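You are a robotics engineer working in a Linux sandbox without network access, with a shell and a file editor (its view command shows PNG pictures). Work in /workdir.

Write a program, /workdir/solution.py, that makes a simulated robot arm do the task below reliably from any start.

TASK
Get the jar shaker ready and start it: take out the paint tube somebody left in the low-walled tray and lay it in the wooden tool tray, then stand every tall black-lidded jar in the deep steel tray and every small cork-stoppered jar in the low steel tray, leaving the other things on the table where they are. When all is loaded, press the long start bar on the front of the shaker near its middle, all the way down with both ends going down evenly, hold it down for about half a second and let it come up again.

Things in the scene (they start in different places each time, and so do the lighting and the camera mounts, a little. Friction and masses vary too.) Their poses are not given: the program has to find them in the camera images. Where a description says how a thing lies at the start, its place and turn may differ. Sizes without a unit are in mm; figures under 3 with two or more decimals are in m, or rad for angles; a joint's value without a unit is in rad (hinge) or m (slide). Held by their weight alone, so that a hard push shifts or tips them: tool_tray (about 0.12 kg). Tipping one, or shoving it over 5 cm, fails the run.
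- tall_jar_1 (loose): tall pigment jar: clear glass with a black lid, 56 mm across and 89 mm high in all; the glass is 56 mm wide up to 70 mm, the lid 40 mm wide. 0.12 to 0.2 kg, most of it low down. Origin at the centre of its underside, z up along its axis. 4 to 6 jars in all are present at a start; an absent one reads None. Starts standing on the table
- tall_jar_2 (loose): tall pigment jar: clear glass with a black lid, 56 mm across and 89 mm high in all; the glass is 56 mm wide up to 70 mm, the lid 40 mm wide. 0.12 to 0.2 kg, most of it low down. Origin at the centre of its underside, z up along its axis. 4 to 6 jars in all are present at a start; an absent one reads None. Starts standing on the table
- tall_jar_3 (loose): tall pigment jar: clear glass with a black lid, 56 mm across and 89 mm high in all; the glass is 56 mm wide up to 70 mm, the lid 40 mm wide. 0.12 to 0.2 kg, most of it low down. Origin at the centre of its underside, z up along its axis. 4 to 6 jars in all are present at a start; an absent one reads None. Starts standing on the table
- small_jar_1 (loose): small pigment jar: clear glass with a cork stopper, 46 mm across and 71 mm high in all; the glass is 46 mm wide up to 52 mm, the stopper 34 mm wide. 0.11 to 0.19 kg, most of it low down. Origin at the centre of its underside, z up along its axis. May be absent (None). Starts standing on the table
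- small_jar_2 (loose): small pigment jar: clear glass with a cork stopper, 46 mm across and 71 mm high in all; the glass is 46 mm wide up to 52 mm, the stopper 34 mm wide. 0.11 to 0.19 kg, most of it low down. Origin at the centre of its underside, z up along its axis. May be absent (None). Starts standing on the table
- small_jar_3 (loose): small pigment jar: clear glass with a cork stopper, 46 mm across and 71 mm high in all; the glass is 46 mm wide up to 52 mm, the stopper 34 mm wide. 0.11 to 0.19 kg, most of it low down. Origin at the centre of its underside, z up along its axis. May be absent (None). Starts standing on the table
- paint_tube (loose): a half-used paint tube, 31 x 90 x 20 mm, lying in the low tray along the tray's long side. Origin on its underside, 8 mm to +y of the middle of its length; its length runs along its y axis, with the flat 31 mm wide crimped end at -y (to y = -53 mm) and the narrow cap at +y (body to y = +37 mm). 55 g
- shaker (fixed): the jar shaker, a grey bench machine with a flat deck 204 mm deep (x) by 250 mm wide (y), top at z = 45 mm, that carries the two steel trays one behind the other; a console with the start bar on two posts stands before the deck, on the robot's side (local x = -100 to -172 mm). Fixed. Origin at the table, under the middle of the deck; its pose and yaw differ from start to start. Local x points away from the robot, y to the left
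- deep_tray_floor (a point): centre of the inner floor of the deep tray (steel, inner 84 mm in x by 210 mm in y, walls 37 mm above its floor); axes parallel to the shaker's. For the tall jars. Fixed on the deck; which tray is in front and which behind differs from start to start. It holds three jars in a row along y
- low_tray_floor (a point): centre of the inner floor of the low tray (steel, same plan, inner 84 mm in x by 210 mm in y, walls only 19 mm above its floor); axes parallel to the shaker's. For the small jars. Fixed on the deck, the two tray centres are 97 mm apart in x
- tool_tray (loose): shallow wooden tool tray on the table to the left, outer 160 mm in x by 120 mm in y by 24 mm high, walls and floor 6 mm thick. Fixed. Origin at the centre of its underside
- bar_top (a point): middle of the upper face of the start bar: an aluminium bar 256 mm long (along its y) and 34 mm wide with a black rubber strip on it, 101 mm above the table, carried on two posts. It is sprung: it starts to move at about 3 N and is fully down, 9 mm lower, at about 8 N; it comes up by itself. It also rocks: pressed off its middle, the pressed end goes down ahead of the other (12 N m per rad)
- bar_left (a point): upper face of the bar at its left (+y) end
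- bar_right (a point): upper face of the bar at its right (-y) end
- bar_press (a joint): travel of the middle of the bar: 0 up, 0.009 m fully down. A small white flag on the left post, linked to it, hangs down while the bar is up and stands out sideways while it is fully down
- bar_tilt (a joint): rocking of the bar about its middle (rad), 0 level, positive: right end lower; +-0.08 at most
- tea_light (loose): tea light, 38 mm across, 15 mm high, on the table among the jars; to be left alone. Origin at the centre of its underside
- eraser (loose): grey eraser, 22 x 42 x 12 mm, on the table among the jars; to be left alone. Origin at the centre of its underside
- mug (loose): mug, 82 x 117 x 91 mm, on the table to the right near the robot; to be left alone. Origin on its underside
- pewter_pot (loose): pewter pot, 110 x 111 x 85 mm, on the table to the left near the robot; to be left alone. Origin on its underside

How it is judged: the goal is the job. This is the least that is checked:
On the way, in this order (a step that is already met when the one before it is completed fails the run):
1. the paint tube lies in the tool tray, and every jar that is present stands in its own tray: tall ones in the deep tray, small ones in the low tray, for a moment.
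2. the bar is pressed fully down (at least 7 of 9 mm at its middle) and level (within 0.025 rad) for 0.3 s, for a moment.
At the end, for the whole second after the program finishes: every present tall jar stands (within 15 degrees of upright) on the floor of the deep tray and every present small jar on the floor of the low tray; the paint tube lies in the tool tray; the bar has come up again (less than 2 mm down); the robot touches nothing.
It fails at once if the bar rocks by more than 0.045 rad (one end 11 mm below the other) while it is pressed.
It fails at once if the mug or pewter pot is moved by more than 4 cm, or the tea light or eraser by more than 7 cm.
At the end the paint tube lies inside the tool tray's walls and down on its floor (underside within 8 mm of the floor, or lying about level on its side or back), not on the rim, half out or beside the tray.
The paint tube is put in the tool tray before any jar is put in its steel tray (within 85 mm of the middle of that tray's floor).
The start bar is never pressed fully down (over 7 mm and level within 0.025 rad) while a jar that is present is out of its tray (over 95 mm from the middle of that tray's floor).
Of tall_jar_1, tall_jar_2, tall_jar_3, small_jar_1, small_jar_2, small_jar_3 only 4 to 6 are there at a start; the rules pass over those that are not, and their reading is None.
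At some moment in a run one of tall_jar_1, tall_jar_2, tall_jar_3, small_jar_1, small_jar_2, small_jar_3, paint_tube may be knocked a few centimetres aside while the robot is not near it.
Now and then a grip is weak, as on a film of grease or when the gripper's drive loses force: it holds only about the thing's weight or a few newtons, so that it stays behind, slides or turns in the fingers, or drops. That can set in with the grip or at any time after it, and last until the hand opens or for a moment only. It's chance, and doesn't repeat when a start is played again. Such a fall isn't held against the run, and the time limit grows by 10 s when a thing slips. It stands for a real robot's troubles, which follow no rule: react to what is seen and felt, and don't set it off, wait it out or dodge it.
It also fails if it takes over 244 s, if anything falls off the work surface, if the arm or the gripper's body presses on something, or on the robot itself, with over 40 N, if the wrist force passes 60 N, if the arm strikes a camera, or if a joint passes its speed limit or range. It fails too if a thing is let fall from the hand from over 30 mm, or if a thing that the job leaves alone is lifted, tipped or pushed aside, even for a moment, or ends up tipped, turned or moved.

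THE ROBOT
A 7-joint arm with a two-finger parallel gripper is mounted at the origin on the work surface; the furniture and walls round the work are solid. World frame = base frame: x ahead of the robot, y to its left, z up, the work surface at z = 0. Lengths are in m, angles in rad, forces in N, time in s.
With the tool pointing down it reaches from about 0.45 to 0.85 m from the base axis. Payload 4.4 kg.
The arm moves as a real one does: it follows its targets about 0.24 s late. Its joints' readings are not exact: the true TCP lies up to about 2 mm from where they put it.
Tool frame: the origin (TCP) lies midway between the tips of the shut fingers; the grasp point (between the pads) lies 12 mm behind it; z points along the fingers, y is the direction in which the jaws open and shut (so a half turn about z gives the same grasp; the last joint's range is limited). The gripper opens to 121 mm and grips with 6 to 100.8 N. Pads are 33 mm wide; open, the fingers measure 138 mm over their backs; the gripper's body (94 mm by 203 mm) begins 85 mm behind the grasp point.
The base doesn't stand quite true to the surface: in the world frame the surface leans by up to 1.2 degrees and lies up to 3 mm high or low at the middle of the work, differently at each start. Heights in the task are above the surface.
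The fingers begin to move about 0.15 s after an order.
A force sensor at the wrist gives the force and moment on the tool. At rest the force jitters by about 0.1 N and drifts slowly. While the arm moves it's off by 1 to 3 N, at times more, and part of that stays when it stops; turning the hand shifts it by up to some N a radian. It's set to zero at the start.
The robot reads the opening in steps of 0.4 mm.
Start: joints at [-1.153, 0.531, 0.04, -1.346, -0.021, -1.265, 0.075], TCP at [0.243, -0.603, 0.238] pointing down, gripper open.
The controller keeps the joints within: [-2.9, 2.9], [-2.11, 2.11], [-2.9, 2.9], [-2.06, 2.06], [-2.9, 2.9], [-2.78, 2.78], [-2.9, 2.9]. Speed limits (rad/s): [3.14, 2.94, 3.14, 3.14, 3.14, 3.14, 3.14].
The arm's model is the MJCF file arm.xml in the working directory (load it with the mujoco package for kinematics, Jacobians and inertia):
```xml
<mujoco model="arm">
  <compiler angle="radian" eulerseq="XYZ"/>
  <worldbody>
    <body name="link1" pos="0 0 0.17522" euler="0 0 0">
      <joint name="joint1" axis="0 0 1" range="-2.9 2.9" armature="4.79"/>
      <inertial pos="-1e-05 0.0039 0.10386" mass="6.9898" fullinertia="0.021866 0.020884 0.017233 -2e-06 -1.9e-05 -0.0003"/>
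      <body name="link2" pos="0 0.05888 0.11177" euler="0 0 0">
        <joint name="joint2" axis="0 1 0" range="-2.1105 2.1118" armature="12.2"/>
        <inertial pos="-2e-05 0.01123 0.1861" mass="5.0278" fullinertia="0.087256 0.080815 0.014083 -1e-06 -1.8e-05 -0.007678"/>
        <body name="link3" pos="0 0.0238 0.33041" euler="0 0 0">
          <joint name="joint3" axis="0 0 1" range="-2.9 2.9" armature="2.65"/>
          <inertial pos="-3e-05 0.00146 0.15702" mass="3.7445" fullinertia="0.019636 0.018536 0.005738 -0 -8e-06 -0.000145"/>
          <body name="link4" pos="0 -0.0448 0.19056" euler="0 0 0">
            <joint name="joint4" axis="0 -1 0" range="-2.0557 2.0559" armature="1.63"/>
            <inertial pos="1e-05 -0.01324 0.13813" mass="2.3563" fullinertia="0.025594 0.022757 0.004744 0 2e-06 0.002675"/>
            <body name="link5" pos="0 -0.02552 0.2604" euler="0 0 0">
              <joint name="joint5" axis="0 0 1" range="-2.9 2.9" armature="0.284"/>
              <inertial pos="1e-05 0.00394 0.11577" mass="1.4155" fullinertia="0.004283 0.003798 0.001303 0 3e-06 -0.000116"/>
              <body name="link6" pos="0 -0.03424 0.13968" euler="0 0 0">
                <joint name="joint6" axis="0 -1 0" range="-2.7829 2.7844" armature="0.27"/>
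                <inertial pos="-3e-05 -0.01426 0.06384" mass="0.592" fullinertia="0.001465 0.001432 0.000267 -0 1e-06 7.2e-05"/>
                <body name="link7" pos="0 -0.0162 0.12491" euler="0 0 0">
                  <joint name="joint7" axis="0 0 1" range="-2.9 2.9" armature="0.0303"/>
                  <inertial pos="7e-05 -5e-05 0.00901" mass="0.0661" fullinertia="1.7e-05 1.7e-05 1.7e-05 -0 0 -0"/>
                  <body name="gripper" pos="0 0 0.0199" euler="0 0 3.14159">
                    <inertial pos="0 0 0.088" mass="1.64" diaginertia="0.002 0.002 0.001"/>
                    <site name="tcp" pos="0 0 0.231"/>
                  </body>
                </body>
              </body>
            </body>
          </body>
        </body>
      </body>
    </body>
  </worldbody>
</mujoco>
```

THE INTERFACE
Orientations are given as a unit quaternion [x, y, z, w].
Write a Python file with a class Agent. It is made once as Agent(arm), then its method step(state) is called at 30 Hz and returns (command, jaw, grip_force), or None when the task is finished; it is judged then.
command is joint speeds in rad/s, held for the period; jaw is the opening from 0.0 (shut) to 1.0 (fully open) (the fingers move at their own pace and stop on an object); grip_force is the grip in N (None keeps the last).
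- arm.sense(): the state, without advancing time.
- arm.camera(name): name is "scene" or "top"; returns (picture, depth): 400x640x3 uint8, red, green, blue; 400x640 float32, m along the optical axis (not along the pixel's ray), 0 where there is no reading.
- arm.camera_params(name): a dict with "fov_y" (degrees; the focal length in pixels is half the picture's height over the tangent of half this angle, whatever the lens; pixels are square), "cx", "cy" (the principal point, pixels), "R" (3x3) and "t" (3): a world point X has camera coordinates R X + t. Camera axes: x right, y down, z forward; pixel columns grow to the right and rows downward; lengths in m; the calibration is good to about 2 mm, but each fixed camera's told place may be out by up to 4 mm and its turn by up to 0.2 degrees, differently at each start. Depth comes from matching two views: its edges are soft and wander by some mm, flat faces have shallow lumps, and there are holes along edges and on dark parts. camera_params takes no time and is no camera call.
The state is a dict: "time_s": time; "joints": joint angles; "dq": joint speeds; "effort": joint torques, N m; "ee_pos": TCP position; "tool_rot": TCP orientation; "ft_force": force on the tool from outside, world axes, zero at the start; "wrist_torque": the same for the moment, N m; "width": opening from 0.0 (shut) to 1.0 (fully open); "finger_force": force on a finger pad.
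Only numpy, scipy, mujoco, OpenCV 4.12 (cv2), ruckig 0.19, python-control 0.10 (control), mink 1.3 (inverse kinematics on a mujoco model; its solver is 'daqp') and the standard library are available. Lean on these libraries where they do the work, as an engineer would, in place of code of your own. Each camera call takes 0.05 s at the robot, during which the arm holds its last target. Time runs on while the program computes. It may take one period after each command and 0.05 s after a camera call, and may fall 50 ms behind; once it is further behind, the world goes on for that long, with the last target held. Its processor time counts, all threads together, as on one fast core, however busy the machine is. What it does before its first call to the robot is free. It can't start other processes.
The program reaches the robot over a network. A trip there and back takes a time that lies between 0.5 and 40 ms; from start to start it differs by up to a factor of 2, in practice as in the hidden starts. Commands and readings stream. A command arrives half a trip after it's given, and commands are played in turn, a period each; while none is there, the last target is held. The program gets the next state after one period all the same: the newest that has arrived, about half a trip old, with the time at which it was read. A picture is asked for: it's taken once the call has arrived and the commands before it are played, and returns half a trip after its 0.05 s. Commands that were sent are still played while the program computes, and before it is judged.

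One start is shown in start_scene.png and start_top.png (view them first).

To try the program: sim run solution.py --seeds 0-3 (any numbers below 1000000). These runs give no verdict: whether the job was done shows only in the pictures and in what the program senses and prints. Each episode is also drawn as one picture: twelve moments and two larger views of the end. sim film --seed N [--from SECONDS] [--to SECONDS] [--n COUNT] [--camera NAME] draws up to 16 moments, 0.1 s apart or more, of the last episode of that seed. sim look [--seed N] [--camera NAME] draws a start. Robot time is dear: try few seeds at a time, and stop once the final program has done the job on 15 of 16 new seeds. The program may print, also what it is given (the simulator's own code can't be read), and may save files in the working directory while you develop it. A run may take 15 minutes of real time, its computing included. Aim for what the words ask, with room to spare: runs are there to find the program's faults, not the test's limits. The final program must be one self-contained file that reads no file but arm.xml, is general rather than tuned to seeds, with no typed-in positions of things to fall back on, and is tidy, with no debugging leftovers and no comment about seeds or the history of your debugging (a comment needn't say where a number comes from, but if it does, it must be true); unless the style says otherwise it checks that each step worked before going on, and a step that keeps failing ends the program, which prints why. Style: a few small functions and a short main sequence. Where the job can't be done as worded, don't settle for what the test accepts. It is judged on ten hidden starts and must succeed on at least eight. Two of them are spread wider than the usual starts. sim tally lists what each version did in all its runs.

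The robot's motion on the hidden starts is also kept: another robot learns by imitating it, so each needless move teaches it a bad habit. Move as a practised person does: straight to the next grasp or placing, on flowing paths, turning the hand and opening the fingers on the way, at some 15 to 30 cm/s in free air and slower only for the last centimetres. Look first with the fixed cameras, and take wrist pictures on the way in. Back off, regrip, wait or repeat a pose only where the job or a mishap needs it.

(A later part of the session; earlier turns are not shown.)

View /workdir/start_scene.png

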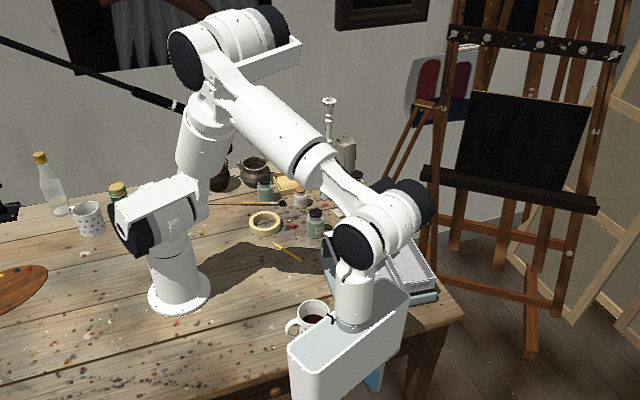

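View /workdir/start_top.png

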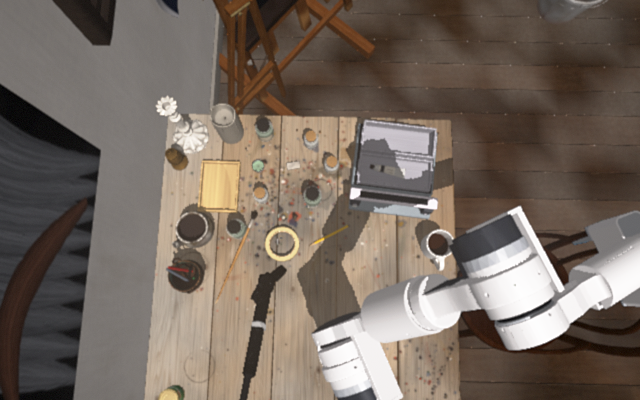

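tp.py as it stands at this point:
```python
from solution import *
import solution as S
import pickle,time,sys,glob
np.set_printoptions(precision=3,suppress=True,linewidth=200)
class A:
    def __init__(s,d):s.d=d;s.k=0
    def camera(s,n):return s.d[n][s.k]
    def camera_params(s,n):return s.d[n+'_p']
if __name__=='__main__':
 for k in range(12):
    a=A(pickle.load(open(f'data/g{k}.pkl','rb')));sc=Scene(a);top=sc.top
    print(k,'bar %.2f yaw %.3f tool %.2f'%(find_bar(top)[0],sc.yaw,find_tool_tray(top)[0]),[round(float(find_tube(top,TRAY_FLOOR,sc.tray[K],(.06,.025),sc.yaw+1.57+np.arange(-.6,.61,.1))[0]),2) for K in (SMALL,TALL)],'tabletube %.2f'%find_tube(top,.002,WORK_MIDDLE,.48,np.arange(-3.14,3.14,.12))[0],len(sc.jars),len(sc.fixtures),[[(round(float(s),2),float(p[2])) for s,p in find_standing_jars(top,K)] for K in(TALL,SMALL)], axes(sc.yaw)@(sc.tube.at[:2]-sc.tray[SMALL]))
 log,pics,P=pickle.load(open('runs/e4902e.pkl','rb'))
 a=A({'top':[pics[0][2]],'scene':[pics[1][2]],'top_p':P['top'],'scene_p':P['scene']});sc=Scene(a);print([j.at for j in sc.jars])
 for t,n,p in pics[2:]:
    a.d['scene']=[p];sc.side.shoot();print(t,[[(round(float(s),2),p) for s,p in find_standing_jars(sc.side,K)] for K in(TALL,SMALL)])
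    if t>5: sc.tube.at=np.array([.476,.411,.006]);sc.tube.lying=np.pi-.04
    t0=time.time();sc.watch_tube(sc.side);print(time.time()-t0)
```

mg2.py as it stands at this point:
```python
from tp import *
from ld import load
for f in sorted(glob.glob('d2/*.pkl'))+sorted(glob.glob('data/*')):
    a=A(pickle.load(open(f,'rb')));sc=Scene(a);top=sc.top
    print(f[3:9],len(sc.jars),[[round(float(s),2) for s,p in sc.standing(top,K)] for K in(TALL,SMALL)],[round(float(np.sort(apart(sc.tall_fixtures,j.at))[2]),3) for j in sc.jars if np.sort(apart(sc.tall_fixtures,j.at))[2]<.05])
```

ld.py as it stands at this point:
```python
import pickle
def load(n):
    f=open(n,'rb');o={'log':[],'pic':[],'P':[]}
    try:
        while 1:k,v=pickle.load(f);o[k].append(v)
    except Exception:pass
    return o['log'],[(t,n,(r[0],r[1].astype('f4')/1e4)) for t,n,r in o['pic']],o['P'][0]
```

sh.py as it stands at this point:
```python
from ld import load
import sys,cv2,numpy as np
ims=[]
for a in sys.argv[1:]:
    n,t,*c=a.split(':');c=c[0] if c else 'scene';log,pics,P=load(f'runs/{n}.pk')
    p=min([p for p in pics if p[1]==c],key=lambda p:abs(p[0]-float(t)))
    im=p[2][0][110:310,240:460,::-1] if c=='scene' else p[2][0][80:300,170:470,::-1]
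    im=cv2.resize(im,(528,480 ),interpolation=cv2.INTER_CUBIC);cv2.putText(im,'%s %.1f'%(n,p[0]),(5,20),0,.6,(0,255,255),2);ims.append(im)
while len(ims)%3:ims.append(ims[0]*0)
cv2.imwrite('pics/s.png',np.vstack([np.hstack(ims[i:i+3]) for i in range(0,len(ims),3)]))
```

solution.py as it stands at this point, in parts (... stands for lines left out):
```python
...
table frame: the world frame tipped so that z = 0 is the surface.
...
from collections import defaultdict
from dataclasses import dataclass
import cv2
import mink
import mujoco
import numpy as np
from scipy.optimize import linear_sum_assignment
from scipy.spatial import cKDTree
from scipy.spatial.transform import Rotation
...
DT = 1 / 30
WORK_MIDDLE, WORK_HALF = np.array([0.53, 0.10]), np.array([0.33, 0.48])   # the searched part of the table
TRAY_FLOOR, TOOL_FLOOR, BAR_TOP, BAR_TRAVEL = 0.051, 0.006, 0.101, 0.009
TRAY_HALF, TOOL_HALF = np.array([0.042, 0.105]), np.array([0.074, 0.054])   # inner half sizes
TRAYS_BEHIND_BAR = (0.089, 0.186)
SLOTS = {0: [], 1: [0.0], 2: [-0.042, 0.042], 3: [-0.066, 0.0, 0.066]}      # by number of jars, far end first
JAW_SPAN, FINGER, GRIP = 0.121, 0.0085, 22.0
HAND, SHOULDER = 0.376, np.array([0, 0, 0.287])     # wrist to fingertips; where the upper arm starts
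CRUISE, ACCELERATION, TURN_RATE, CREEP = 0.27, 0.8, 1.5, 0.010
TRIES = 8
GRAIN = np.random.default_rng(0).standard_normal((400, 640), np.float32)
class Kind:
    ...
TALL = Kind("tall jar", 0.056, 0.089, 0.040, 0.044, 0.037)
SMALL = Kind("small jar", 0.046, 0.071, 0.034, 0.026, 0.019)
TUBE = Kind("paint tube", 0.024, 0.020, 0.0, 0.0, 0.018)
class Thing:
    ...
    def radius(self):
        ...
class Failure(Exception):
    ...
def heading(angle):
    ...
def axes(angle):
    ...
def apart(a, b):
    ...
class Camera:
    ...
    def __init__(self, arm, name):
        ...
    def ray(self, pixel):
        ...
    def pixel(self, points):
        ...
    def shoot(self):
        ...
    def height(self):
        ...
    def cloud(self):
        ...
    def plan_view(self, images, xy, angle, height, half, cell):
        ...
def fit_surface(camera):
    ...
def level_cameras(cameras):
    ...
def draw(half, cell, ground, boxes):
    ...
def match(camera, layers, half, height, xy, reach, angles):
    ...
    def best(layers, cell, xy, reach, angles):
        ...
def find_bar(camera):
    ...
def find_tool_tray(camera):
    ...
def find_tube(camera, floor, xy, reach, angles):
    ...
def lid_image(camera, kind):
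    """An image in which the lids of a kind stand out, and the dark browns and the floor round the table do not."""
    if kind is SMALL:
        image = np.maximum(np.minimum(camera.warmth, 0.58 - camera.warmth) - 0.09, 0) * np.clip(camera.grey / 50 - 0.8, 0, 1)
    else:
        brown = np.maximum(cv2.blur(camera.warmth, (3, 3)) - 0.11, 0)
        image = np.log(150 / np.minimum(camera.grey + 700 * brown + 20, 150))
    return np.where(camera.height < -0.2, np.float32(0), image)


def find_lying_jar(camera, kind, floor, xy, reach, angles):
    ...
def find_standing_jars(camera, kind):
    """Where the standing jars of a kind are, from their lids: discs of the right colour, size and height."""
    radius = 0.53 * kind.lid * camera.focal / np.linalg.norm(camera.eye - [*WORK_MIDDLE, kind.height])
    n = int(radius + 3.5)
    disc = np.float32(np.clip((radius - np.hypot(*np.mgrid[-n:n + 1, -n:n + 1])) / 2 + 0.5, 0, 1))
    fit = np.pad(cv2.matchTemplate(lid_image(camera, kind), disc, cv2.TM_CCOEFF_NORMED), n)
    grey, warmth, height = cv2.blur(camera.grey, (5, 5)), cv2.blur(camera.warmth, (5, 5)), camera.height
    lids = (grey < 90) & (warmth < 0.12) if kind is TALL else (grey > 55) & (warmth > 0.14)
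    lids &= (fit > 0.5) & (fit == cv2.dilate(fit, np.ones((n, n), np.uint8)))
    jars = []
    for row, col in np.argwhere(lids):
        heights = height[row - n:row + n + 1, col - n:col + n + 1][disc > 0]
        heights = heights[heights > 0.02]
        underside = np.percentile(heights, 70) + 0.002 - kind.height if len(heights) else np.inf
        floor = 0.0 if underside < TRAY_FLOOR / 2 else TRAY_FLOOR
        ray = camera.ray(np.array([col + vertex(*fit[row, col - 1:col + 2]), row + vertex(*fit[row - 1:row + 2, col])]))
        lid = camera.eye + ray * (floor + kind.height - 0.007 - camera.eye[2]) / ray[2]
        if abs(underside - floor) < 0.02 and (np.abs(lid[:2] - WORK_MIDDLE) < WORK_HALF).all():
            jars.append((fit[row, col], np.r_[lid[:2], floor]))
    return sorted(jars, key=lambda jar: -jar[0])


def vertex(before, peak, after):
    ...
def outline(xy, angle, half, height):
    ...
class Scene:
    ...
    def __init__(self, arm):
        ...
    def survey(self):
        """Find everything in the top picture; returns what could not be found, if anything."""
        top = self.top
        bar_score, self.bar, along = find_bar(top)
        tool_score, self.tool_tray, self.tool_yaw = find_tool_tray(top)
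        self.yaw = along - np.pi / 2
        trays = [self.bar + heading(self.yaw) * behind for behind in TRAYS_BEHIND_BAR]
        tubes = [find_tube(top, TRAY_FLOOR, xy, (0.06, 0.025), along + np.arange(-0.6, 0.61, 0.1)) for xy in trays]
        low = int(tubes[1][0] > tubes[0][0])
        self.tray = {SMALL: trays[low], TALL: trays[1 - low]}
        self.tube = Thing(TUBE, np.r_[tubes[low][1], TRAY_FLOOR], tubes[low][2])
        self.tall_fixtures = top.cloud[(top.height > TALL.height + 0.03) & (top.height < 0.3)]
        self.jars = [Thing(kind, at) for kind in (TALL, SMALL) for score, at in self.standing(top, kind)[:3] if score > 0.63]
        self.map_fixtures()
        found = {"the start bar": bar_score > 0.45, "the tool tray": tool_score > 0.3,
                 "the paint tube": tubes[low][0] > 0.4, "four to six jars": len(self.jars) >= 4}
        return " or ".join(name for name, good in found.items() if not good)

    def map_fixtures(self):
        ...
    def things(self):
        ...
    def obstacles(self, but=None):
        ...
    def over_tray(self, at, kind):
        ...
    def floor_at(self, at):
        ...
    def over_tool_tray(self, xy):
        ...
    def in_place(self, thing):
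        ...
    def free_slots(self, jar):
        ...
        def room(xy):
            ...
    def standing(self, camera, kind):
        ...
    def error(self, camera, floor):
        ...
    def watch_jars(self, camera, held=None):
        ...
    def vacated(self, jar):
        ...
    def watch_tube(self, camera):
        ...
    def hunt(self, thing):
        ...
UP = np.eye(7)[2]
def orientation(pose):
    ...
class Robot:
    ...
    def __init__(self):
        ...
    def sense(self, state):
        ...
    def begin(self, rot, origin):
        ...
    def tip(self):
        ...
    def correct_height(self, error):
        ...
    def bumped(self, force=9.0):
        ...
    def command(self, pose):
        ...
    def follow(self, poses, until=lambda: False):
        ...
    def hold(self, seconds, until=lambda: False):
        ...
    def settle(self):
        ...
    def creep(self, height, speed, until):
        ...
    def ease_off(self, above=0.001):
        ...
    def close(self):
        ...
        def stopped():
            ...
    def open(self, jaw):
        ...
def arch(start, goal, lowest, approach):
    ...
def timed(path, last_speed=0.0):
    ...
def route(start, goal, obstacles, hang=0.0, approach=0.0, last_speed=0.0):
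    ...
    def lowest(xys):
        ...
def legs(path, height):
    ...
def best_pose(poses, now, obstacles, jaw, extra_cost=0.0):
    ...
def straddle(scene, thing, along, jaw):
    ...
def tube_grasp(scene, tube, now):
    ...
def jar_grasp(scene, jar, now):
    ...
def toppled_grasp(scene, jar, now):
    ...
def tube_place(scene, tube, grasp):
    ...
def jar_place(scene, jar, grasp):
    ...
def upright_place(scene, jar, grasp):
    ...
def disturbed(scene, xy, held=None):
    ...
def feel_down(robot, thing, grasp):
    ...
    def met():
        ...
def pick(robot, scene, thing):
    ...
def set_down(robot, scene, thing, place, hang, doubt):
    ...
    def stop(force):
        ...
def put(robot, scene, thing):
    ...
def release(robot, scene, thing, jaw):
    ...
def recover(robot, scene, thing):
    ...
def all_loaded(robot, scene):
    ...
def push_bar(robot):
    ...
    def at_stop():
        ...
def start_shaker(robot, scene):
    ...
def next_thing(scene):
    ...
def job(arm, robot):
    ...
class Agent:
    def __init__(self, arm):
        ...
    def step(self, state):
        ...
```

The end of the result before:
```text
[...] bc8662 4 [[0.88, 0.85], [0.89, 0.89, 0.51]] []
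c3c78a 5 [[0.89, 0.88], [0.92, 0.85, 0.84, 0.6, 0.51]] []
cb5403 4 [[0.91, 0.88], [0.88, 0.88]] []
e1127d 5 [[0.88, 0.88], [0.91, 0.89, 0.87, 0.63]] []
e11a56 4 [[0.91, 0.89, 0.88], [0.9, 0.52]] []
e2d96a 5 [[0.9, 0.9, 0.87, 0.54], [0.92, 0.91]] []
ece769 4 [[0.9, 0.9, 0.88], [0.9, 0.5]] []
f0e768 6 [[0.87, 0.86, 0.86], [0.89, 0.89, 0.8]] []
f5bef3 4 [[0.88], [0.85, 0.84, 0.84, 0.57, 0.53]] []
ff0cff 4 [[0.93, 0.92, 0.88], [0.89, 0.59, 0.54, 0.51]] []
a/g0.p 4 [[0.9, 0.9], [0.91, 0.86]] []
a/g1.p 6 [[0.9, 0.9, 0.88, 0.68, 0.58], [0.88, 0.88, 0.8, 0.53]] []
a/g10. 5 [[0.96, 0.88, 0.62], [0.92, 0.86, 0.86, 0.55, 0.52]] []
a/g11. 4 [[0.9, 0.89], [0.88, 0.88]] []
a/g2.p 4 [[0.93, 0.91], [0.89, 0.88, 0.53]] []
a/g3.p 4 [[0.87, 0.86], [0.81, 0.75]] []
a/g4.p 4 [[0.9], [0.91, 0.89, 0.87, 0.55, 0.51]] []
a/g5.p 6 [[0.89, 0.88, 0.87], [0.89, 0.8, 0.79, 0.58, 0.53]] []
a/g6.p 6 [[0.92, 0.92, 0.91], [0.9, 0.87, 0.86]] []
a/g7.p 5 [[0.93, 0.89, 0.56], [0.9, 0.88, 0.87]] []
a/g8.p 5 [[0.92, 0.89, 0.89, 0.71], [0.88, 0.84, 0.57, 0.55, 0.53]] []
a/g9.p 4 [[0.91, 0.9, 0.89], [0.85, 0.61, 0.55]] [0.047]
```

```bash
cd /workdir; cat > mg3.py <<'E'
from tp import *
import solution
T=[]
for f in sorted(glob.glob('d2/*.pkl'))+sorted(glob.glob('data/*')):
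    a=A(pickle.load(open(f,'rb')));sc=Scene(a);t=sc.top;H=t.height;tg=np.median(t.grey[abs(H)<.01])
    for K in(TALL,SMALL):
        for s,p in sc.standing(t,K):
            c,r=t.pixel((p+[0,0,K.height-.007])[None])[0].round().astype(int);w=np.s_[r-4:r+5,c-4:c+5]
            v=np.r_[s,p,np.mean(H[w]>.02),np.nanpercentile(H[w],70)-K.height-p[2],t.grey[r-2:r+3,c-2:c+3].mean(),tg,t.warmth[r-2:r+3,c-2:c+3].mean()]
            if s<.74 and s>.57:print(K.name,v)
            elif s>.74:T.append(np.r_[K is TALL,v])
T=np.array(T)
for k in(1,0):print(T[T[:,0]==k].min(0),T[T[:,0]==k].max(0))
E
python mg3.py
```

```text
small jar [  0.6     0.533   0.508   0.      0.321  -0.05   89.693 143.667   0.291]
small jar [  0.6     0.464  -0.31    0.      0.037  -0.062 123.227 143.667   0.179]
small jar [  0.614   0.465  -0.307   0.      0.012  -0.059 114.253 159.667   0.153]
tall jar [  0.576   0.394  -0.262   0.      0.642  -0.035  86.133 142.     -0.007]
small jar [  0.664   0.688  -0.291   0.      0.062  -0.055 121.4   142.      0.147]
small jar [  0.65    0.399  -0.303   0.      0.099  -0.063  76.627 142.      0.169]
small jar [  0.587   0.32   -0.307   0.      0.259  -0.029  83.213 142.      0.151]
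small jar [  0.574   0.526   0.509   0.      0.309  -0.05   70.613 148.      0.282]
tall jar [  0.575   0.417   0.004   0.      0.605  -0.049  76.    155.333   0.018]
small jar [  0.63    0.701  -0.135   0.      0.025  -0.07   86.32  157.      0.14 ]
small jar [  0.605   0.532   0.513   0.      0.358  -0.036  87.76  157.667   0.277]
small jar [  0.635   0.854   0.394   0.      0.099  -0.523  69.16  152.667   0.345]
small jar [  0.591   0.857   0.388   0.      0.025  -0.738  73.107 154.667   0.312]
tall jar [  0.675   0.384  -0.001   0.      0.42   -0.055  78.893 156.      0.06 ]
tall jar [  0.577   0.262  -0.196   0.      0.432  -0.052  88.107 156.      0.075]
tall jar [  0.623   0.444  -0.02    0.      0.42   -0.051  87.987 157.333   0.074]
small jar [  0.575   0.685  -0.133   0.      0.012  -0.062 105.373 164.333   0.145]
tall jar [  0.709   0.283  -0.247   0.      0.531  -0.05   74.107 157.333   0.091]
small jar [  0.607   0.699  -0.184   0.      0.099  -0.073  82.24  162.333   0.163]
[  1.      0.849   0.333   0.012   0.      0.506  -0.005  29.587 138.667   0.032] [  1.      0.961   0.674   0.405   0.      1.      0.007  69.547 164.667   0.117]
[  0.      0.753   0.328   0.024   0.      0.58   -0.008  93.093 138.667   0.206] [  0.      0.933   0.682   0.404   0.      1.      0.004 153.627 164.667   0.254]
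```

```bash
cd /workdir; python - <<'E'
s=open('solution.py').read()
def rep(a,b):
    global s
    assert s.count(a)==1,a
    s=s.replace(a,b)
rep("""[disc > 0]
        heights = heights[heights > 0.02]
        underside = np.percentile(heights, 70) + 0.002 - kind.height if len(heights) else np.inf
""","""[disc == 1]
        underside = np.percentile(np.nan_to_num(heights), 80) + 0.001 - kind.height
""")
rep("(warmth < 0.12)","(warmth < 0.16)");rep("(3, 3)) - 0.11","(3, 3)) - 0.125");rep("if score > 0.63]","if score > 0.66]")
open('solution.py','w').write(s)
E
python mg2.py | awk '{printf "%s | ", $0} NR%2==0{print ""}'
python - <<'E' | sed 's/array//g'
from tp import *
from ld import load
for n in('ee71c1','8cf32b','f97090'):
  log,pics,P=load(f'runs/{n}.pk')
  a=A({'top':[pics[0][2]],'scene':[pics[1][2]],'top_p':P['top'],'scene_p':P['scene']});sc=Scene(a);print(n,len(sc.jars))
  for t,n,p in pics[2:]:
    if n=='top':continue
    a.d[n]=[p];c=sc.side;c.shoot();print(round(t,1),[[(round(float(f),2),int(x[2]>0)) for f,x in sc.standing(c,K)] for K in(TALL,SMALL)])
E
```

```bash
cd /workdir; sed -n '432,$p' solution.py
```

```text
15bcbc 5 [[0.93, 0.9], [0.9, 0.89, 0.88]] [] | 167eaf 4 [[0.91, 0.9], [0.93, 0.88]] [] | 
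24fe03 6 [[0.94, 0.91, 0.91], [0.88, 0.85, 0.84]] [] | 294b86 4 [[0.89, 0.86], [0.88, 0.81]] [] | 
441021 4 [[0.93], [0.93, 0.92, 0.86]] [] | 46c00c 5 [[0.9, 0.9], [0.9, 0.9, 0.81]] [] | 
4f8de5 5 [[0.93, 0.91], [0.89, 0.88, 0.86]] [] | 510f6f 4 [[0.9, 0.87, 0.55], [0.81, 0.79]] [] | 
5769bb 4 [[0.9, 0.89], [0.92, 0.84]] [] | 615e0b 6 [[0.91, 0.89, 0.87], [0.86, 0.86, 0.85]] [] | 
797763 6 [[0.9, 0.88, 0.87], [0.88, 0.88, 0.85]] [] | 8a6c99 5 [[0.9, 0.89], [0.89, 0.89, 0.81]] [] | 
8fa415 6 [[0.93, 0.92, 0.9], [0.91, 0.85, 0.82]] [] | a124cc 6 [[0.93, 0.92, 0.88], [0.9, 0.89, 0.83]] [] | 
aaa1c7 5 [[0.91, 0.91], [0.89, 0.88, 0.83]] [] | ab431d 5 [[0.92, 0.9], [0.91, 0.87, 0.86]] [] | 
ab7933 4 [[0.91, 0.9], [0.9, 0.87]] [] | b415df 5 [[0.9, 0.89, 0.87], [0.86, 0.84]] [] | 
b4ed6c 5 [[0.92, 0.89, 0.85], [0.88, 0.84]] [] | bac3a5 6 [[0.92, 0.9, 0.89], [0.89, 0.89, 0.87]] [] | 
bc8662 4 [[0.88, 0.85], [0.89, 0.89]] [] | c3c78a 5 [[0.89, 0.87], [0.92, 0.85, 0.84]] [] | 
cb5403 4 [[0.91, 0.88], [0.88, 0.88]] [] | e1127d 5 [[0.89, 0.88], [0.91, 0.89, 0.87]] [] | 
e11a56 4 [[0.91, 0.89, 0.88], [0.9]] [] | e2d96a 5 [[0.9, 0.9, 0.87, 0.55], [0.92, 0.91]] [] | 
ece769 4 [[0.9, 0.89, 0.87], [0.9]] [] | f0e768 6 [[0.87, 0.85, 0.84], [0.89, 0.89, 0.8]] [] | 
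f5bef3 4 [[0.87], [0.85, 0.84, 0.84]] [] | ff0cff 4 [[0.93, 0.91, 0.88], [0.89]] [] | 
a/g0.p 4 [[0.9, 0.89], [0.91, 0.86]] [] | a/g1.p 6 [[0.9, 0.89, 0.88], [0.88, 0.88, 0.8]] [] | 
a/g10. 5 [[0.96, 0.88], [0.92, 0.86, 0.86]] [] | a/g11. 4 [[0.88, 0.88], [0.88, 0.88]] [] | 
a/g2.p 4 [[0.93, 0.91], [0.89, 0.88]] [] | a/g3.p 4 [[0.87, 0.86], [0.81, 0.75]] [] | 
a/g4.p 4 [[0.9], [0.91, 0.89, 0.87]] [] | a/g5.p 6 [[0.89, 0.88, 0.86], [0.89, 0.8, 0.79]] [] | 
a/g6.p 6 [[0.92, 0.92, 0.91], [0.9, 0.87, 0.86]] [] | a/g7.p 5 [[0.93, 0.89], [0.9, 0.88, 0.87]] [] | 
a/g8.p 5 [[0.91, 0.89, 0.89], [0.88, 0.84]] [] | a/g9.p 4 [[0.91, 0.9, 0.89], [0.85]] [0.047] | 
ee71c1 5
10.2 [[(0.82, 0), (0.81, 0), (0.71, 0), (0.5, 0)], [(0.71, 0), (0.59, 0)]]
12.9 [[(0.86, 0), (0.8, 0), (0.5, 0)], [(0.68, 0)]]
20.2 [[(0.85, 0), (0.83, 1), (0.72, 0), (0.5, 0)], []]
23.9 [[(0.9, 1), (0.72, 0), (0.51, 0)], [(0.69, 0)]]
28.2 [[(0.82, 1), (0.79, 1), (0.76, 0), (0.51, 0)], [(0.7, 0), (0.51, 0), (0.51, 0)]]
31.8 [[(0.85, 1), (0.85, 1)], []]
36.0 [[(0.82, 1), (0.81, 1), (0.75, 0), (0.51, 0)], [(0.93, 1)]]
39.5 [[(0.84, 1), (0.8, 1)], [(0.94, 1)]]
43.7 [[(0.81, 1), (0.8, 1), (0.78, 1)], [(0.93, 1), (0.53, 0)]]
48.4 [[(0.82, 1), (0.82, 1), (0.78, 1)], [(0.93, 1), (0.7, 0)]]
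51.0 [[(0.84, 1), (0.81, 1), (0.77, 1)], [(0.94, 1), (0.92, 1)]]
8cf32b 6
10.9 [[(0.79, 0), (0.75, 0), (0.73, 0), (0.59, 0)], [(0.63, 0), (0.59, 0)]]
13.4 [[(0.79, 0), (0.74, 0), (0.73, 0), (0.6, 0), (0.51, 0)], [(0.63, 0), (0.63, 0), (0.62, 0)]]
20.9 [[(0.76, 0), (0.73, 0), (0.71, 0), (0.59, 0)], [(0.84, 1)]]
24.4 [[(0.73, 0), (0.6, 0)], [(0.83, 1)]]
28.5 [[(0.78, 0), (0.78, 0), (0.74, 1), (0.6, 0), (0.52, 0)], [(0.84, 1)]]
32.1 [[(0.77, 1), (0.73, 0)], [(0.84, 1)]]
36.0 [[(0.79, 0), (0.77, 1), (0.75, 1), (0.6, 0)], [(0.83, 1), (0.68, 0), (0.54, 0)]]
39.4 [[(0.77, 1), (0.74, 1), (0.6, 0)], [(0.83, 1)]]
43.1 [[(0.77, 1), (0.76, 1), (0.75, 1), (0.6, 0), (0.52, 0)], [(0.83, 1), (0.59, 0), (0.54, 0)]]
47.2 [[(0.78, 1), (0.76, 1), (0.75, 1), (0.59, 0)], [(0.88, 1), (0.63, 0)]]
51.5 [[(0.77, 1), (0.76, 1), (0.75, 1), (0.6, 0), (0.53, 0)], [(0.84, 1), (0.59, 0), (0.52, 1)]]
55.5 [[(0.78, 1), (0.77, 1), (0.75, 1), (0.6, 0)], [(0.88, 1), (0.65, 1)]]
58.0 [[(0.78, 1), (0.77, 1), (0.75, 1), (0.59, 0), (0.51, 0)], [(0.86, 1), (0.84, 1), (0.6, 1)]]
f97090 6
11.0 [[(0.82, 0), (0.81, 0), (0.78, 0)], [(0.69, 0), (0.59, 0), (0.51, 0)]]
13.8 [[(0.83, 0), (0.81, 0), (0.8, 0)], [(0.69, 0), (0.59, 0), (0.51, 0)]]
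21.5 [[(0.8, 1), (0.8, 0), (0.79, 0)], [(0.73, 0), (0.52, 0)]]
25.1 [[(0.81, 1), (0.79, 0), (0.54, 0)], [(0.7, 0), (0.59, 0), (0.51, 0)]]
29.4 [[(0.89, 1), (0.8, 1), (0.8, 0), (0.59, 0)], [(0.69, 0), (0.55, 0)]]
33.4 [[(0.89, 1), (0.8, 1), (0.59, 0)], [(0.75, 0), (0.59, 0), (0.5, 0)]]
37.6 [[(0.88, 1), (0.86, 1), (0.81, 1)], [(0.69, 0), (0.58, 0), (0.52, 0)]]
41.9 [[(0.9, 1), (0.87, 1), (0.81, 1)], [(0.6, 0), (0.51, 0)]]
46.7 [[(0.88, 1), (0.85, 1), (0.8, 1), (0.59, 0)], [(0.8, 1), (0.58, 0)]]
51.0 [[(0.9, 1), (0.87, 1), (0.82, 1), (0.53, 0)], [(0.83, 1), (0.59, 0)]]
56.4 [[(0.88, 1), (0.86, 1), (0.81, 1)], [(0.92, 1), (0.81, 1), (0.6, 0)]]
61.5 [[(0.89, 1), (0.89, 1), (0.81, 1), (0.54, 0)], [(0.92, 1), (0.82, 1)]]
64.1 [[(0.88, 1), (0.87, 1), (0.81, 1)], [(0.92, 1), (0.91, 1), (0.82, 1)]]
```

```text
    return Rotation.from_euler("ZYX", pose[..., 3:6] + [0, 0, np.pi]).as_matrix()


class Robot:
    """The arm and gripper. Its generator methods yield one command per control period."""

    def __init__(self):
        model = mujoco.MjModel.from_xml_path("arm.xml")
        model.jnt_range[:] += [0.04, -0.04]
        self.config = mink.Configuration(model)
        self.tool = mink.FrameTask("tcp", "site", position_cost=1.0, orientation_cost=0.3)
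        self.elbow = mink.PostureTask(model, cost=[0, 0, 0.003, 0, 0, 0, 0])
        self.limits = [mink.ConfigurationLimit(model, gain=0.3)]
        self.jaw, self.pushes = JAW_SPAN, []

    def sense(self, state):
        self.state = state
        self.width, self.push = state["width"] * JAW_SPAN, state["ft_force"][2]
        self.pushes = self.pushes[-11:] + [self.push]

    def begin(self, rot, origin):
        """Start from where the arm stands, in the given table frame."""
        self.rot, self.origin = rot, origin
        self.config.update(self.state["joints"])
        turn = Rotation.from_matrix(rot.T) * Rotation.from_quat(self.state["tool_rot"]) * Rotation.from_euler("x", np.pi)
        self.pose = self.home = np.r_[self.tip, turn.as_euler("ZYX"), self.state["joints"][2]]

    @property
    def tip(self):
        return (self.state["ee_pos"] - self.origin) @ self.rot

    def correct_height(self, error):
        """Raise the table frame by an error found by touch."""
        self.origin, self.pose = self.origin + error * self.rot[:, 2], self.pose - UP * error

    def bumped(self, force=9.0):
        return self.push - np.median(self.pushes) > force

    def command(self, pose):
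        """The command that takes the arm's target to pose within one period."""
        self.pose, before = pose, self.config.q
        turn = mink.SO3.from_matrix(self.rot @ orientation(pose))
        self.tool.set_target(mink.SE3.from_rotation_and_translation(turn, self.rot @ pose[:3] + self.origin))
        self.elbow.set_target(np.full(7, pose[6]))
        for _ in range(2):
            speeds = mink.solve_ik(self.config, [self.tool, self.elbow], DT, "daqp", 1e-7, limits=self.limits)
            self.config.integrate_inplace(speeds, DT)
        speeds = (self.config.q - before) / DT
        speeds /= max(1.0, np.abs(speeds).max() / 2.4)
        self.config.update(before + speeds * DT)
        return speeds, self.jaw / JAW_SPAN, GRIP

    def follow(self, poses, until=lambda: False):
        """Play poses in turn; True if until() cut that short."""
        for pose in poses:
            if until():
                return True
            yield self.command(pose)
        return False

    def hold(self, seconds, until=lambda: False):
        return (yield from self.follow([self.pose] * round(seconds / DT), until))

    def settle(self):
        yield from self.hold(1.0, lambda: np.linalg.norm(self.tip - self.pose[:3]) < 0.002)

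    def creep(self, height, speed, until):
        """Move straight up or down to height at a steady speed; True if until() cut that short."""
        steps = max(1, round(abs(height - self.pose[2]) / speed / DT))
        return (yield from self.follow(np.linspace(self.pose, self.pose + UP * (height - self.pose[2]), steps + 1)[1:], until))

    def ease_off(self, above=0.001):
        """Draw the target, which runs ahead of the arm, back to the fingertips."""
        yield self.command(np.r_[self.tip + [0, 0, above], self.pose[3:]])

    def close(self):
        """Shut the fingers until they stop."""
        self.jaw, widths = 0.0, []
        yield from self.hold(0.25)

        def stopped():
            widths.append(self.width)
            return len(widths) > 3 and widths[-4] - widths[-1] < 0.0006
        yield from self.hold(1.5, stopped)

    def open(self, jaw):
        self.jaw = jaw
        yield from self.hold(1.2, lambda: self.width > jaw - 0.006)


def arch(start, goal, lowest, approach):
    """A path straight up from start, over in one arc and straight down to goal. It stays above
    lowest(xy), and comes straight down from at least the approach height."""
    t = np.linspace(0, 1, 61)
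    share, bulge = t ** 3 * (10 - 15 * t + 6 * t ** 2), 4 * t * (1 - t)
    over = start + np.outer(share, goal - start)
    if abs(goal[4] - start[4]) > 0.45:      # the arm can only turn a hand that does not lean much
        over[:, 4] = np.interp(share, [0, 0.25, 0.75, 1], [start[4], 0, 0, goal[4]])
    # Bow outwards where the straight way would pass too near the base.
    radius = np.linalg.norm(over[:, :2], axis=1)
    short = np.minimum(radius[0] + (radius[-1] - radius[0]) * share, 0.49) - radius
    bow = share * (1 - share)
    over[:, :2] *= (1 + bow * max(0, np.max(short[1:-1] / bow[1:-1])) / radius)[:, None]
    floor = lowest(over[:, :2])
    leave = max(start[2], floor[apart(over, start) < 0.05].max())
    arrive = max(goal[2], floor[apart(over, goal) < 0.05].max(), approach)
    over[:, 2] = leave + (arrive - leave) * share
    rounding = min(0.03, 0.3 * apart(start, goal)) if start[2] < arrive + 0.1 else 0.0
    over[:, 2] += bulge * max(rounding, np.max((floor - over[:, 2])[1:-1] / bulge[1:-1]))
    return np.vstack([start, over, goal])


def timed(path, last_speed=0.0):
    """The path as one pose per period: cruising in free air, slower in bends and for the last centimetres."""
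    steps = np.diff(path, axis=0) * [1, 1, 1, CRUISE / TURN_RATE, HAND, HAND, CRUISE / TURN_RATE]
    along = np.r_[0, np.cumsum(np.linalg.norm(steps, axis=1) + 1e-9)]
    s, ds = np.linspace(0, along[-1], int(along[-1] / 0.003) + 5, retstep=True)
    path = np.array([np.interp(s, along, column) for column in path.T]).T
    bend = np.linalg.norm(np.gradient(np.gradient(path[:, :3], ds, axis=0), ds, axis=0), axis=1)
    speed = np.minimum(np.sqrt(1.5 * ACCELERATION / (bend + 1e-6)), np.minimum(CRUISE, 0.04 + 2.5 * (s[-1] - s)))
    speed[0], speed[-1] = 0.0, last_speed
    speed = np.sqrt(np.min(speed ** 2 + 2 * ACCELERATION * np.abs(s[:, None] - s), axis=1))
    clock = np.r_[0, np.cumsum(2 * ds / (speed[1:] + speed[:-1]))]
    ticks = np.linspace(0, clock[-1], int(clock[-1] / DT) + 2)[1:]
    return np.array([np.interp(ticks, clock, column) for column in path.T]).T


def route(start, goal, obstacles, hang=0.0, approach=0.0, last_speed=0.0):
    """Timed poses from start to goal that clear the obstacles with a load hanging below the fingertips."""
    tree = cKDTree(obstacles[:, :2])
    lean = np.sin(max(abs(start[4]), abs(goal[4])))

    def lowest(xys):
        under_load, under_body = [np.array([obstacles[near, 2].max(initial=0.0) for near in tree.query_ball_point(xys, r)])
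                                  for r in (0.055, 0.11 + 0.1 * lean)]
        return np.maximum(under_load + hang + 0.025, under_body - 0.075 + 0.11 * lean)
    return timed(arch(start, goal, lowest, approach), last_speed)


def legs(path, height):
    """Split a route into the way up and clear, the way over, and the way down from height."""
    away = apart(path, path[0]) > 0.03
    clear = away.argmax() if away.any() else path[:, 2].argmax()
    return np.split(path, [clear, max(clear, len(path) - np.argmax(path[::-1, 2] > height))])


def best_pose(poses, now, obstacles, jaw, extra_cost=0.0):
    """Of several hand poses, the one with room for the fingers and body, within reach and with least turning."""
    poses = np.array(poses)
    turns = orientation(poses)
    reach = 0.16 + 0.15 * np.abs(poses[:, 4]).max() + apart(poses, poses[0]).max()
    near = (apart(obstacles, poses[0]) < reach) & (obstacles[:, 2] > poses[0, 2] - 0.015)
    local = np.float32(obstacles[near] - poses[:, None, :3]) @ np.float32(turns)
    cost = extra_cost + 0.1 * np.abs(poses[:, 3] - now[3]) + 3 * np.abs(poses[:, 4:]).sum(1)
    for half, end in (((0.0165, jaw / 2 + FINGER), 0.0), ((0.047, 0.1015), -0.097)):
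        out = np.dstack([np.abs(local[..., :2]) - half, local[..., 2] - end])
        gap = (np.linalg.norm(np.maximum(out, 0), axis=2) + np.minimum(out.max(2), 0)).min(1, initial=1.0)
        cost += (np.maximum(0.022 - gap, 0) / 0.012) ** 2
    wrist = poses[:, :3] - HAND * turns[:, :, 2] - SHOULDER
    stretch, turned = np.linalg.norm(wrist, axis=1), poses[:, 3] - np.arctan2(wrist[:, 1], wrist[:, 0])
    # On the left the forearm does the swinging, which keeps the upper arm off the lamp boom there.
    leftward = wrist[:, 1] + 1.5 * np.maximum(0.09 - wrist[:, 2], 0)    # a low wrist brings the upper arm nearer to it
    swivel = np.minimum(np.interp(leftward, [0.1, 0.4, 0.48], [0.0, 1.05, 1.45]), (stretch - 0.51) / 0.09)
    cost += 60 * np.maximum(0.5 - stretch, 0) + 1000 * np.maximum(np.abs(stretch - 0.68) - 0.2, 0)
    cost += 100 * (np.abs(turned - 0.5 * swivel) > 2.45)    # the last joint's range
    return np.c_[poses, swivel][cost.argmin()]


# ---------------------------------------------------------------- choosing grasps and places

def straddle(scene, thing, along, jaw):
    """Where to put the hand across a lying thing, and how far to open it. In a steel tray each
    finger aims between the thing and the wall."""
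    xy, across, inside = thing.at[:2] + along * heading(thing.lying), heading(scene.yaw), TRAY_HALF[0] - FINGER
    for kind, middle in scene.tray.items():
        if scene.over_tray(xy, kind) and abs(np.cos(thing.lying - scene.yaw)) < 0.5:
            offset = (xy - middle) @ across
            pads = (offset + np.array([-1, 1]) * (thing.kind.width / 2 + inside)) / 2
            pads = np.clip(np.clip(pads, offset - jaw / 2, offset + jaw / 2), 0.002 - inside, inside - 0.002)
            return xy + (pads.mean() - offset) * across, pads[1] - pads[0]
    return xy, jaw


def tube_grasp(scene, tube, now):
    """Across the tube's middle, or beside it if that keeps failing."""
    xy, jaw = straddle(scene, tube, *[(0.003, 0.046), (0.003, 0.046), (0.016, 0.038), (-0.012, 0.060)][(tube.tries - 1) % 4])
    poses = [[*xy, tube.at[2], tube.lying + turn * np.pi, 0, roll] for turn in range(-2, 3) for roll in (0, -0.2, 0.2)]
    return best_pose(poses + UP[:6] * 0.02, now, scene.obstacles(), jaw, 10 * np.abs(poses)[:, 5]) - UP * 0.02, jaw


def jar_grasp(scene, jar, now):
    """Round the glass from above. The hand leans only about the jaws' axis, so the jar stays upright."""
    height, jaw = jar.at[2] + (TALL if scene.over_tray(jar.at, TALL) else jar.kind).grip, jar.kind.width + 0.028
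    poses = np.array([[*jar.at[:2], height, yaw, pitch, 0]
                      for yaw in np.arange(-2.4, 3, 0.15) for pitch in (0, 0.1, -0.1, 0.2, -0.2, 0.3, -0.3)])
    turn_to_tray = np.abs(np.abs(poses[:, 3] - scene.yaw) - np.pi / 2)
    return best_pose(poses, now, scene.obstacles(jar), jaw, 0.1 * turn_to_tray), jaw


def toppled_grasp(scene, jar, now):
    """Across the glass, leaning over the lid end: that leaves less lean to stand the jar up with."""
    xy, jaw = straddle(scene, jar, -0.004, jar.kind.width + 0.028)
    if jar.tries % 2 and jar.tries > 2:     # no way in between the walls, it seems: grip from above them
        xy, jaw = jar.at[:2], jar.kind.width + 0.028
    leans = np.arange(-0.15, 0.5, 0.1)
    poses = [[*xy, jar.at[2] + jar.kind.width / 2 - 0.004, jar.lying + turn * np.pi, lean * (-1) ** turn, 0]
             for turn in range(-2, 3) for lean in leans]
    return best_pose(poses, now, scene.obstacles(jar), jaw, -6 * np.tile(leans, 5)), jaw


def tube_place(scene, tube, grasp):
    """Along the tool tray, as near its middle as the things round it allow."""
    shifts = np.array([[dx, dy, roll] for dx in (0, -0.008, 0.008) for dy in (0, -0.014, 0.014) for roll in (0, 0.12, 0.24)])
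    poses = [[*scene.tool_tray + shift[:2] @ axes(scene.tool_yaw), TOOL_FLOOR + 0.002, scene.tool_yaw, 0, shift[2]]
             for shift in shifts]
    return best_pose(poses, grasp, scene.obstacles(), 0.03, 40 * np.linalg.norm(shifts[:, :2], axis=1))


def jar_place(scene, jar, grasp):
    """In the farthest free slot, with the fingers across the tray; back where it was if there is none."""
    poses = [[*xy, TRAY_FLOOR + grasp[2] - jar.at[2], scene.yaw + side * np.pi / 2, *grasp[4:6]]
             for xy in scene.free_slots(jar)[:1] for side in (-1, 1)]
    return best_pose(poses, grasp, scene.obstacles(jar), jar.kind.width) if poses else grasp


def upright_place(scene, jar, grasp):
    """For a toppled jar: stood up on a clear patch of table, with the hand leaning away from the base."""
    side = np.sign(np.cos(grasp[3] - jar.lying))
    pitch = side * max(side * grasp[4] - np.pi / 2, -1.15)
    obstacles = scene.obstacles(jar)
    spots = WORK_MIDDLE + np.mgrid[-0.07:0.0:0.02, -0.1:0.15:0.02].reshape(2, -1).T
    spots = spots[np.argsort(-cKDTree(obstacles[:, :2]).query(spots)[0])[:10]]
    poses = np.array([[*xy, jar.kind.height / 2 + 0.003, yaw, pitch, 0] for xy in spots for yaw in np.arange(-2.7, 2.8, 0.15)])
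    wrist = poses[:, :2] + HAND * np.sin(pitch) * heading(poses[:, 3]).T
    awkward = np.maximum(0.7 - wrist[:, 0], 0) + np.maximum(wrist[:, 1] - 0.3, 0)     # the arm is free with the wrist well ahead
    return best_pose(poses, grasp, obstacles, jar.kind.width + 0.03, 60 * awkward)


# ---------------------------------------------------------------- the job

def disturbed(scene, xy, held=None):
    """A last look under the hand: has a jar moved about xy?"""
    before = {jar: jar.at for jar in scene.jars}
    scene.side.shoot()
    moved = scene.watch_jars(scene.side, held)
    if moved: print("moved", [(before[jar], jar.at) for jar in moved])
    return any(min(apart(xy, before[jar]), apart(xy, jar.at)) < 0.11 for jar in moved)


def feel_down(robot, thing, grasp):
    """Lower the fingers beside a lying thing, stopping at any touch. Beside the tube they go on to
    the floor, and the first such touch corrects all heights."""
    def met():
        return robot.bumped(3.0 if thing.kind is TUBE else 8.0)
    touched = yield from robot.creep(grasp[2] + 0.004, 1.5 * CREEP, met)
    if touched or (yield from robot.creep(grasp[2] - 0.012 * (thing.kind is TUBE), CREEP, met)):
        error = robot.tip[2] - grasp[2]
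        print("floor", error)
        yield from robot.ease_off()
        if thing.kind is TUBE and thing.tries == 1 and error < 0.010:
            robot.correct_height(error)


def pick(robot, scene, thing):
    """Go to a thing and grip it; True if it is in the hand."""
    kind, lying = thing.kind, thing.lying is not None
    grasp, jaw = (tube_grasp if kind is TUBE else toppled_grasp if lying else jar_grasp)(scene, thing, robot.pose)
    print("pick", kind.name, thing.at, thing.lying, grasp, jaw)
    slow = 0.0 if not lying else 0.022 if kind is TUBE else 0.032
    look = thing.at[2] + kind.height + 0.035
    up, over, down = legs(route(robot.pose, grasp + UP * slow, scene.obstacles(), 0.0, look + 0.005, 1.5 * CREEP * lying), look)
    yield from robot.follow(up)
    robot.jaw = jaw
    yield from robot.follow(over)
    if not lying:
        thing.seen = False
        changed = disturbed(scene, thing.at)
        thing.lost = not thing.seen and scene.vacated(thing)
        if changed or thing.lost:
            return False
    if (yield from robot.follow(down, robot.bumped)):
        yield from robot.ease_off()
        thing.lost = True
        return False
    if lying:
        yield from feel_down(robot, thing, grasp)
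    yield from robot.settle()
    yield from robot.close()
    thing.lost = not 0.65 * kind.width < robot.width < kind.width + 0.012
    print("width", robot.width, thing.lost)
    return not thing.lost


def set_down(robot, scene, thing, place, hang, doubt):
    """Carry the thing to place and lower it until it bears; the floor may come up to doubt too soon.
    Returns "down", "slipped", or "blocked" if something is seen or felt to be in the way."""
    least = robot.width - (0.009 if thing.kind is TUBE else 0.005)

    def stop(force):
        return lambda: robot.width < least or robot.bumped(force)
    path = route(robot.pose, place + UP * doubt, scene.obstacles(thing), hang + doubt, 0.0, CREEP)
    up, over, down = legs(path, TRAY_FLOOR + thing.kind.height + hang)
    company = any(jar is not thing and apart(jar.at, place) < 0.16 and jar.at[2] > 0 for jar in scene.jars)
    stopped = yield from robot.follow([*up, *over], stop(9.0))
    if not stopped and company and disturbed(scene, place, thing):
        return "blocked"
    stopped = stopped or (yield from robot.follow(down, stop(9.0))) or (yield from robot.creep(place[2] - 0.012, CREEP, stop(2.2)))
    print("put", stopped, robot.tip - place[:3], robot.width, place)
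    if robot.width < least:
        return "slipped"
    yield from robot.ease_off()
    return "down" if apart(robot.pose, place) < 0.012 and robot.pose[2] < place[2] + doubt + 0.027 else "blocked"


def put(robot, scene, thing):
    """Take the gripped thing to its place and let go of it there, unless it is lost on the way."""
    kind, grasp = thing.kind, robot.pose
    toppled = kind is not TUBE and thing.lying is not None
    choose = tube_place if kind is TUBE else upright_place if toppled else jar_place
    hang = kind.height * 0.6 if toppled else max(grasp[2] - thing.at[2], 0.01)
    place, doubt, thing.seen = choose(scene, thing, grasp), 0.012 if toppled else 0.004, False
    for _ in range(TRIES):
        outcome = yield from set_down(robot, scene, thing, place, hang, doubt)
        if outcome == "down":
            break
        print(f"The {kind.name} {'slipped' if outcome == 'slipped' else 'is blocked'}.")
        if outcome == "slipped":
            yield from robot.close()
            doubt = 0.045
            if robot.width < 0.008:
                thing.lost = True
                for jar in scene.jars:
                    jar.seen = False
                return
        # Held by its very end, a thing goes back down for a better grip if it has not got far.
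        back = outcome == "slipped" and not toppled and apart(robot.pose, grasp) < 0.08
        place = grasp if back else choose(scene, thing, grasp)
    else:
        raise Failure(f"the {kind.name} cannot be set down")
    thing.guessed = toppled
    thing.lost = place is grasp or kind is TUBE and robot.pose[2] > place[2] + 0.008
    if place is not grasp:
        thing.at = np.r_[place[:2], scene.floor_at(place)]
        thing.lying = thing.lying + place[3] - grasp[3] if kind is TUBE else None
    yield from release(robot, scene, thing, kind.width + (0.024 if toppled else 0.013))


def release(robot, scene, thing, jaw):
    """Open the hand, meanwhile looking over the rest of the table."""
    robot.jaw = jaw
    yield from robot.hold(DT)
    camera = scene.side if thing.kind is TUBE else scene.top
    camera.shoot()
    print("moved", [jar.at for jar in scene.watch_jars(camera, thing)])
    if camera is scene.top:
        scene.watch_tube(camera)
    yield from robot.open(jaw)


def recover(robot, scene, thing):
    """Find a lost thing: from just above it if possible, else with the arm out of the top camera's way."""
    if robot.jaw < robot.width - 0.008:
        yield from robot.open(robot.width + 0.012)
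    height = scene.floor_at(robot.pose) + thing.kind.height + 0.06
    if robot.pose[2] < height:
        yield from robot.follow(timed(np.array([robot.pose, robot.pose + UP * (height - robot.pose[2])])))
    yield from robot.settle()
    scene.side.shoot()
    scene.watch_tube(scene.side) if thing.kind is TUBE else scene.watch_jars(scene.side)
    if thing.lost:
        yield from robot.follow(route(robot.pose, robot.home, scene.obstacles()))
        yield from robot.settle()
    for _ in range(3):
        if thing.lost:
            scene.hunt(thing)
            yield from robot.hold(0.5 if thing.lost else 0.0)
    if thing.lost:
        raise Failure(f"cannot find the {thing.kind.name}")


def all_loaded(robot, scene):
    """Has everything been seen in its place? What has not counts as lost."""
    things = scene.things
    for _ in range(2):
        scene.side.shoot()
        scene.watch_jars(scene.side)
        if not scene.tube.seen:
            scene.watch_tube(scene.side)
        if all(thing.seen for thing in things):
            break
        yield from robot.settle()
    for thing in things:
        thing.lost = not thing.seen
    return all(scene.in_place(thing) for thing in things)


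def push_bar(robot):
    """From just above the bar, press it to its stop, hold it and let it up; True if it went all the way down."""
    above = robot.pose
    if not (yield from robot.creep(above[2] - 0.016, CREEP, lambda: robot.bumped(1.8) and robot.tip[2] < above[2] + 0.002)):
        raise Failure("the start bar is not where it was seen")
    top, rest = robot.tip[2], np.median(robot.pushes)

    def at_stop():
        return robot.push - rest > 10.0
    if not (yield from robot.creep(top - BAR_TRAVEL, 1.3 * CREEP, at_stop)):
        yield from robot.creep(top - BAR_TRAVEL - 0.004, 0.003, at_stop)
    pressed = at_stop() and top - robot.tip[2] > BAR_TRAVEL - 0.0015
    print("press", top, robot.tip, robot.push - rest, above)
    yield from robot.ease_off(-0.0003)
    yield from robot.hold(0.35)
    print("held", robot.tip, robot.push - rest)
    stuck = yield from robot.creep(top + 0.006, 3 * CREEP, lambda: robot.tip[2] < top - 0.002 and robot.push - rest < 0.3)
    yield from robot.follow(timed(np.array([robot.pose, above + UP * 0.04])))
    yield from robot.settle()
    if stuck:
        raise Failure("the start bar stays down")
    return pressed


def start_shaker(robot, scene):
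    """Check the load on the way to the bar, then press it with shut fingers; True if both went well."""
    poses = [[*scene.bar - 0.03 * abs(roll) * heading(scene.yaw), BAR_TOP + 0.005, scene.yaw + side * np.pi / 2, 0, roll]
             for side in (-1, 1) for roll in np.arange(-0.24, 0.25, 0.04)]
    above = best_pose(poses, robot.pose, np.zeros((0, 3)), 0.0)
    up, over, down = legs(route(robot.pose, above, scene.obstacles(), last_speed=CREEP), above[2])
    yield from robot.follow(up)
    robot.jaw = 0.0
    if not (yield from all_loaded(robot, scene)):
        return False
    yield from robot.follow([*over, *down])
    yield from robot.hold(0.6, lambda: robot.width < 0.004)
    return (yield from push_bar(robot))


def next_thing(scene):
    """A lost thing, else the tube, else the jar nearest its tray; None when all are in place."""
    out = [thing for thing in scene.things if not scene.in_place(thing)]
    if not out or out[0] is scene.tube or any(thing.lost for thing in out):
        return max(out, key=lambda thing: thing.lost, default=None)
    ready = [jar for jar in out if scene.free_slots(jar)]
    if ready:
        # A jar toppled on the table comes last, when there is most room to stand it up.
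        return min(ready, key=lambda jar: (jar.lying is not None and jar.at[2] < TRAY_FLOOR, apart(jar.at, scene.tray[jar.kind])))
    # A jar that has strayed inside its tray blocks the slots, and has to be put right first.
    strays = [jar for jar in scene.jars if jar.kind is out[0].kind and scene.free_slots(jar)]
    if not strays:
        raise Failure(f"there is no room for the {out[0].kind.name}")
    return max(strays, key=lambda jar: min(apart(jar.at, xy) for xy in scene.free_slots(jar)))


def job(arm, robot):
    scene = Scene(arm)
    robot.begin(*scene.frame)
    for _ in range(TRIES):
        while thing := next_thing(scene):
            if thing.lost:
                yield from recover(robot, scene, thing)
                continue
            thing.tries += 1
            if thing.tries > TRIES:
                raise Failure(f"the {thing.kind.name} is not in place after {TRIES} tries")
            if (yield from pick(robot, scene, thing)):
                yield from put(robot, scene, thing)
        if (yield from start_shaker(robot, scene)):
            return
    raise Failure(f"the shaker is not started after {TRIES} tries")


class Agent:
    def __init__(self, arm):
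        self.robot = Robot()
        self.commands = job(arm, self.robot)

    def step(self, state):
        self.robot.sense(state)
        try:
            return next(self.commands, None)
        except Failure as why:
            print("Stopped:", why)
            return None
```

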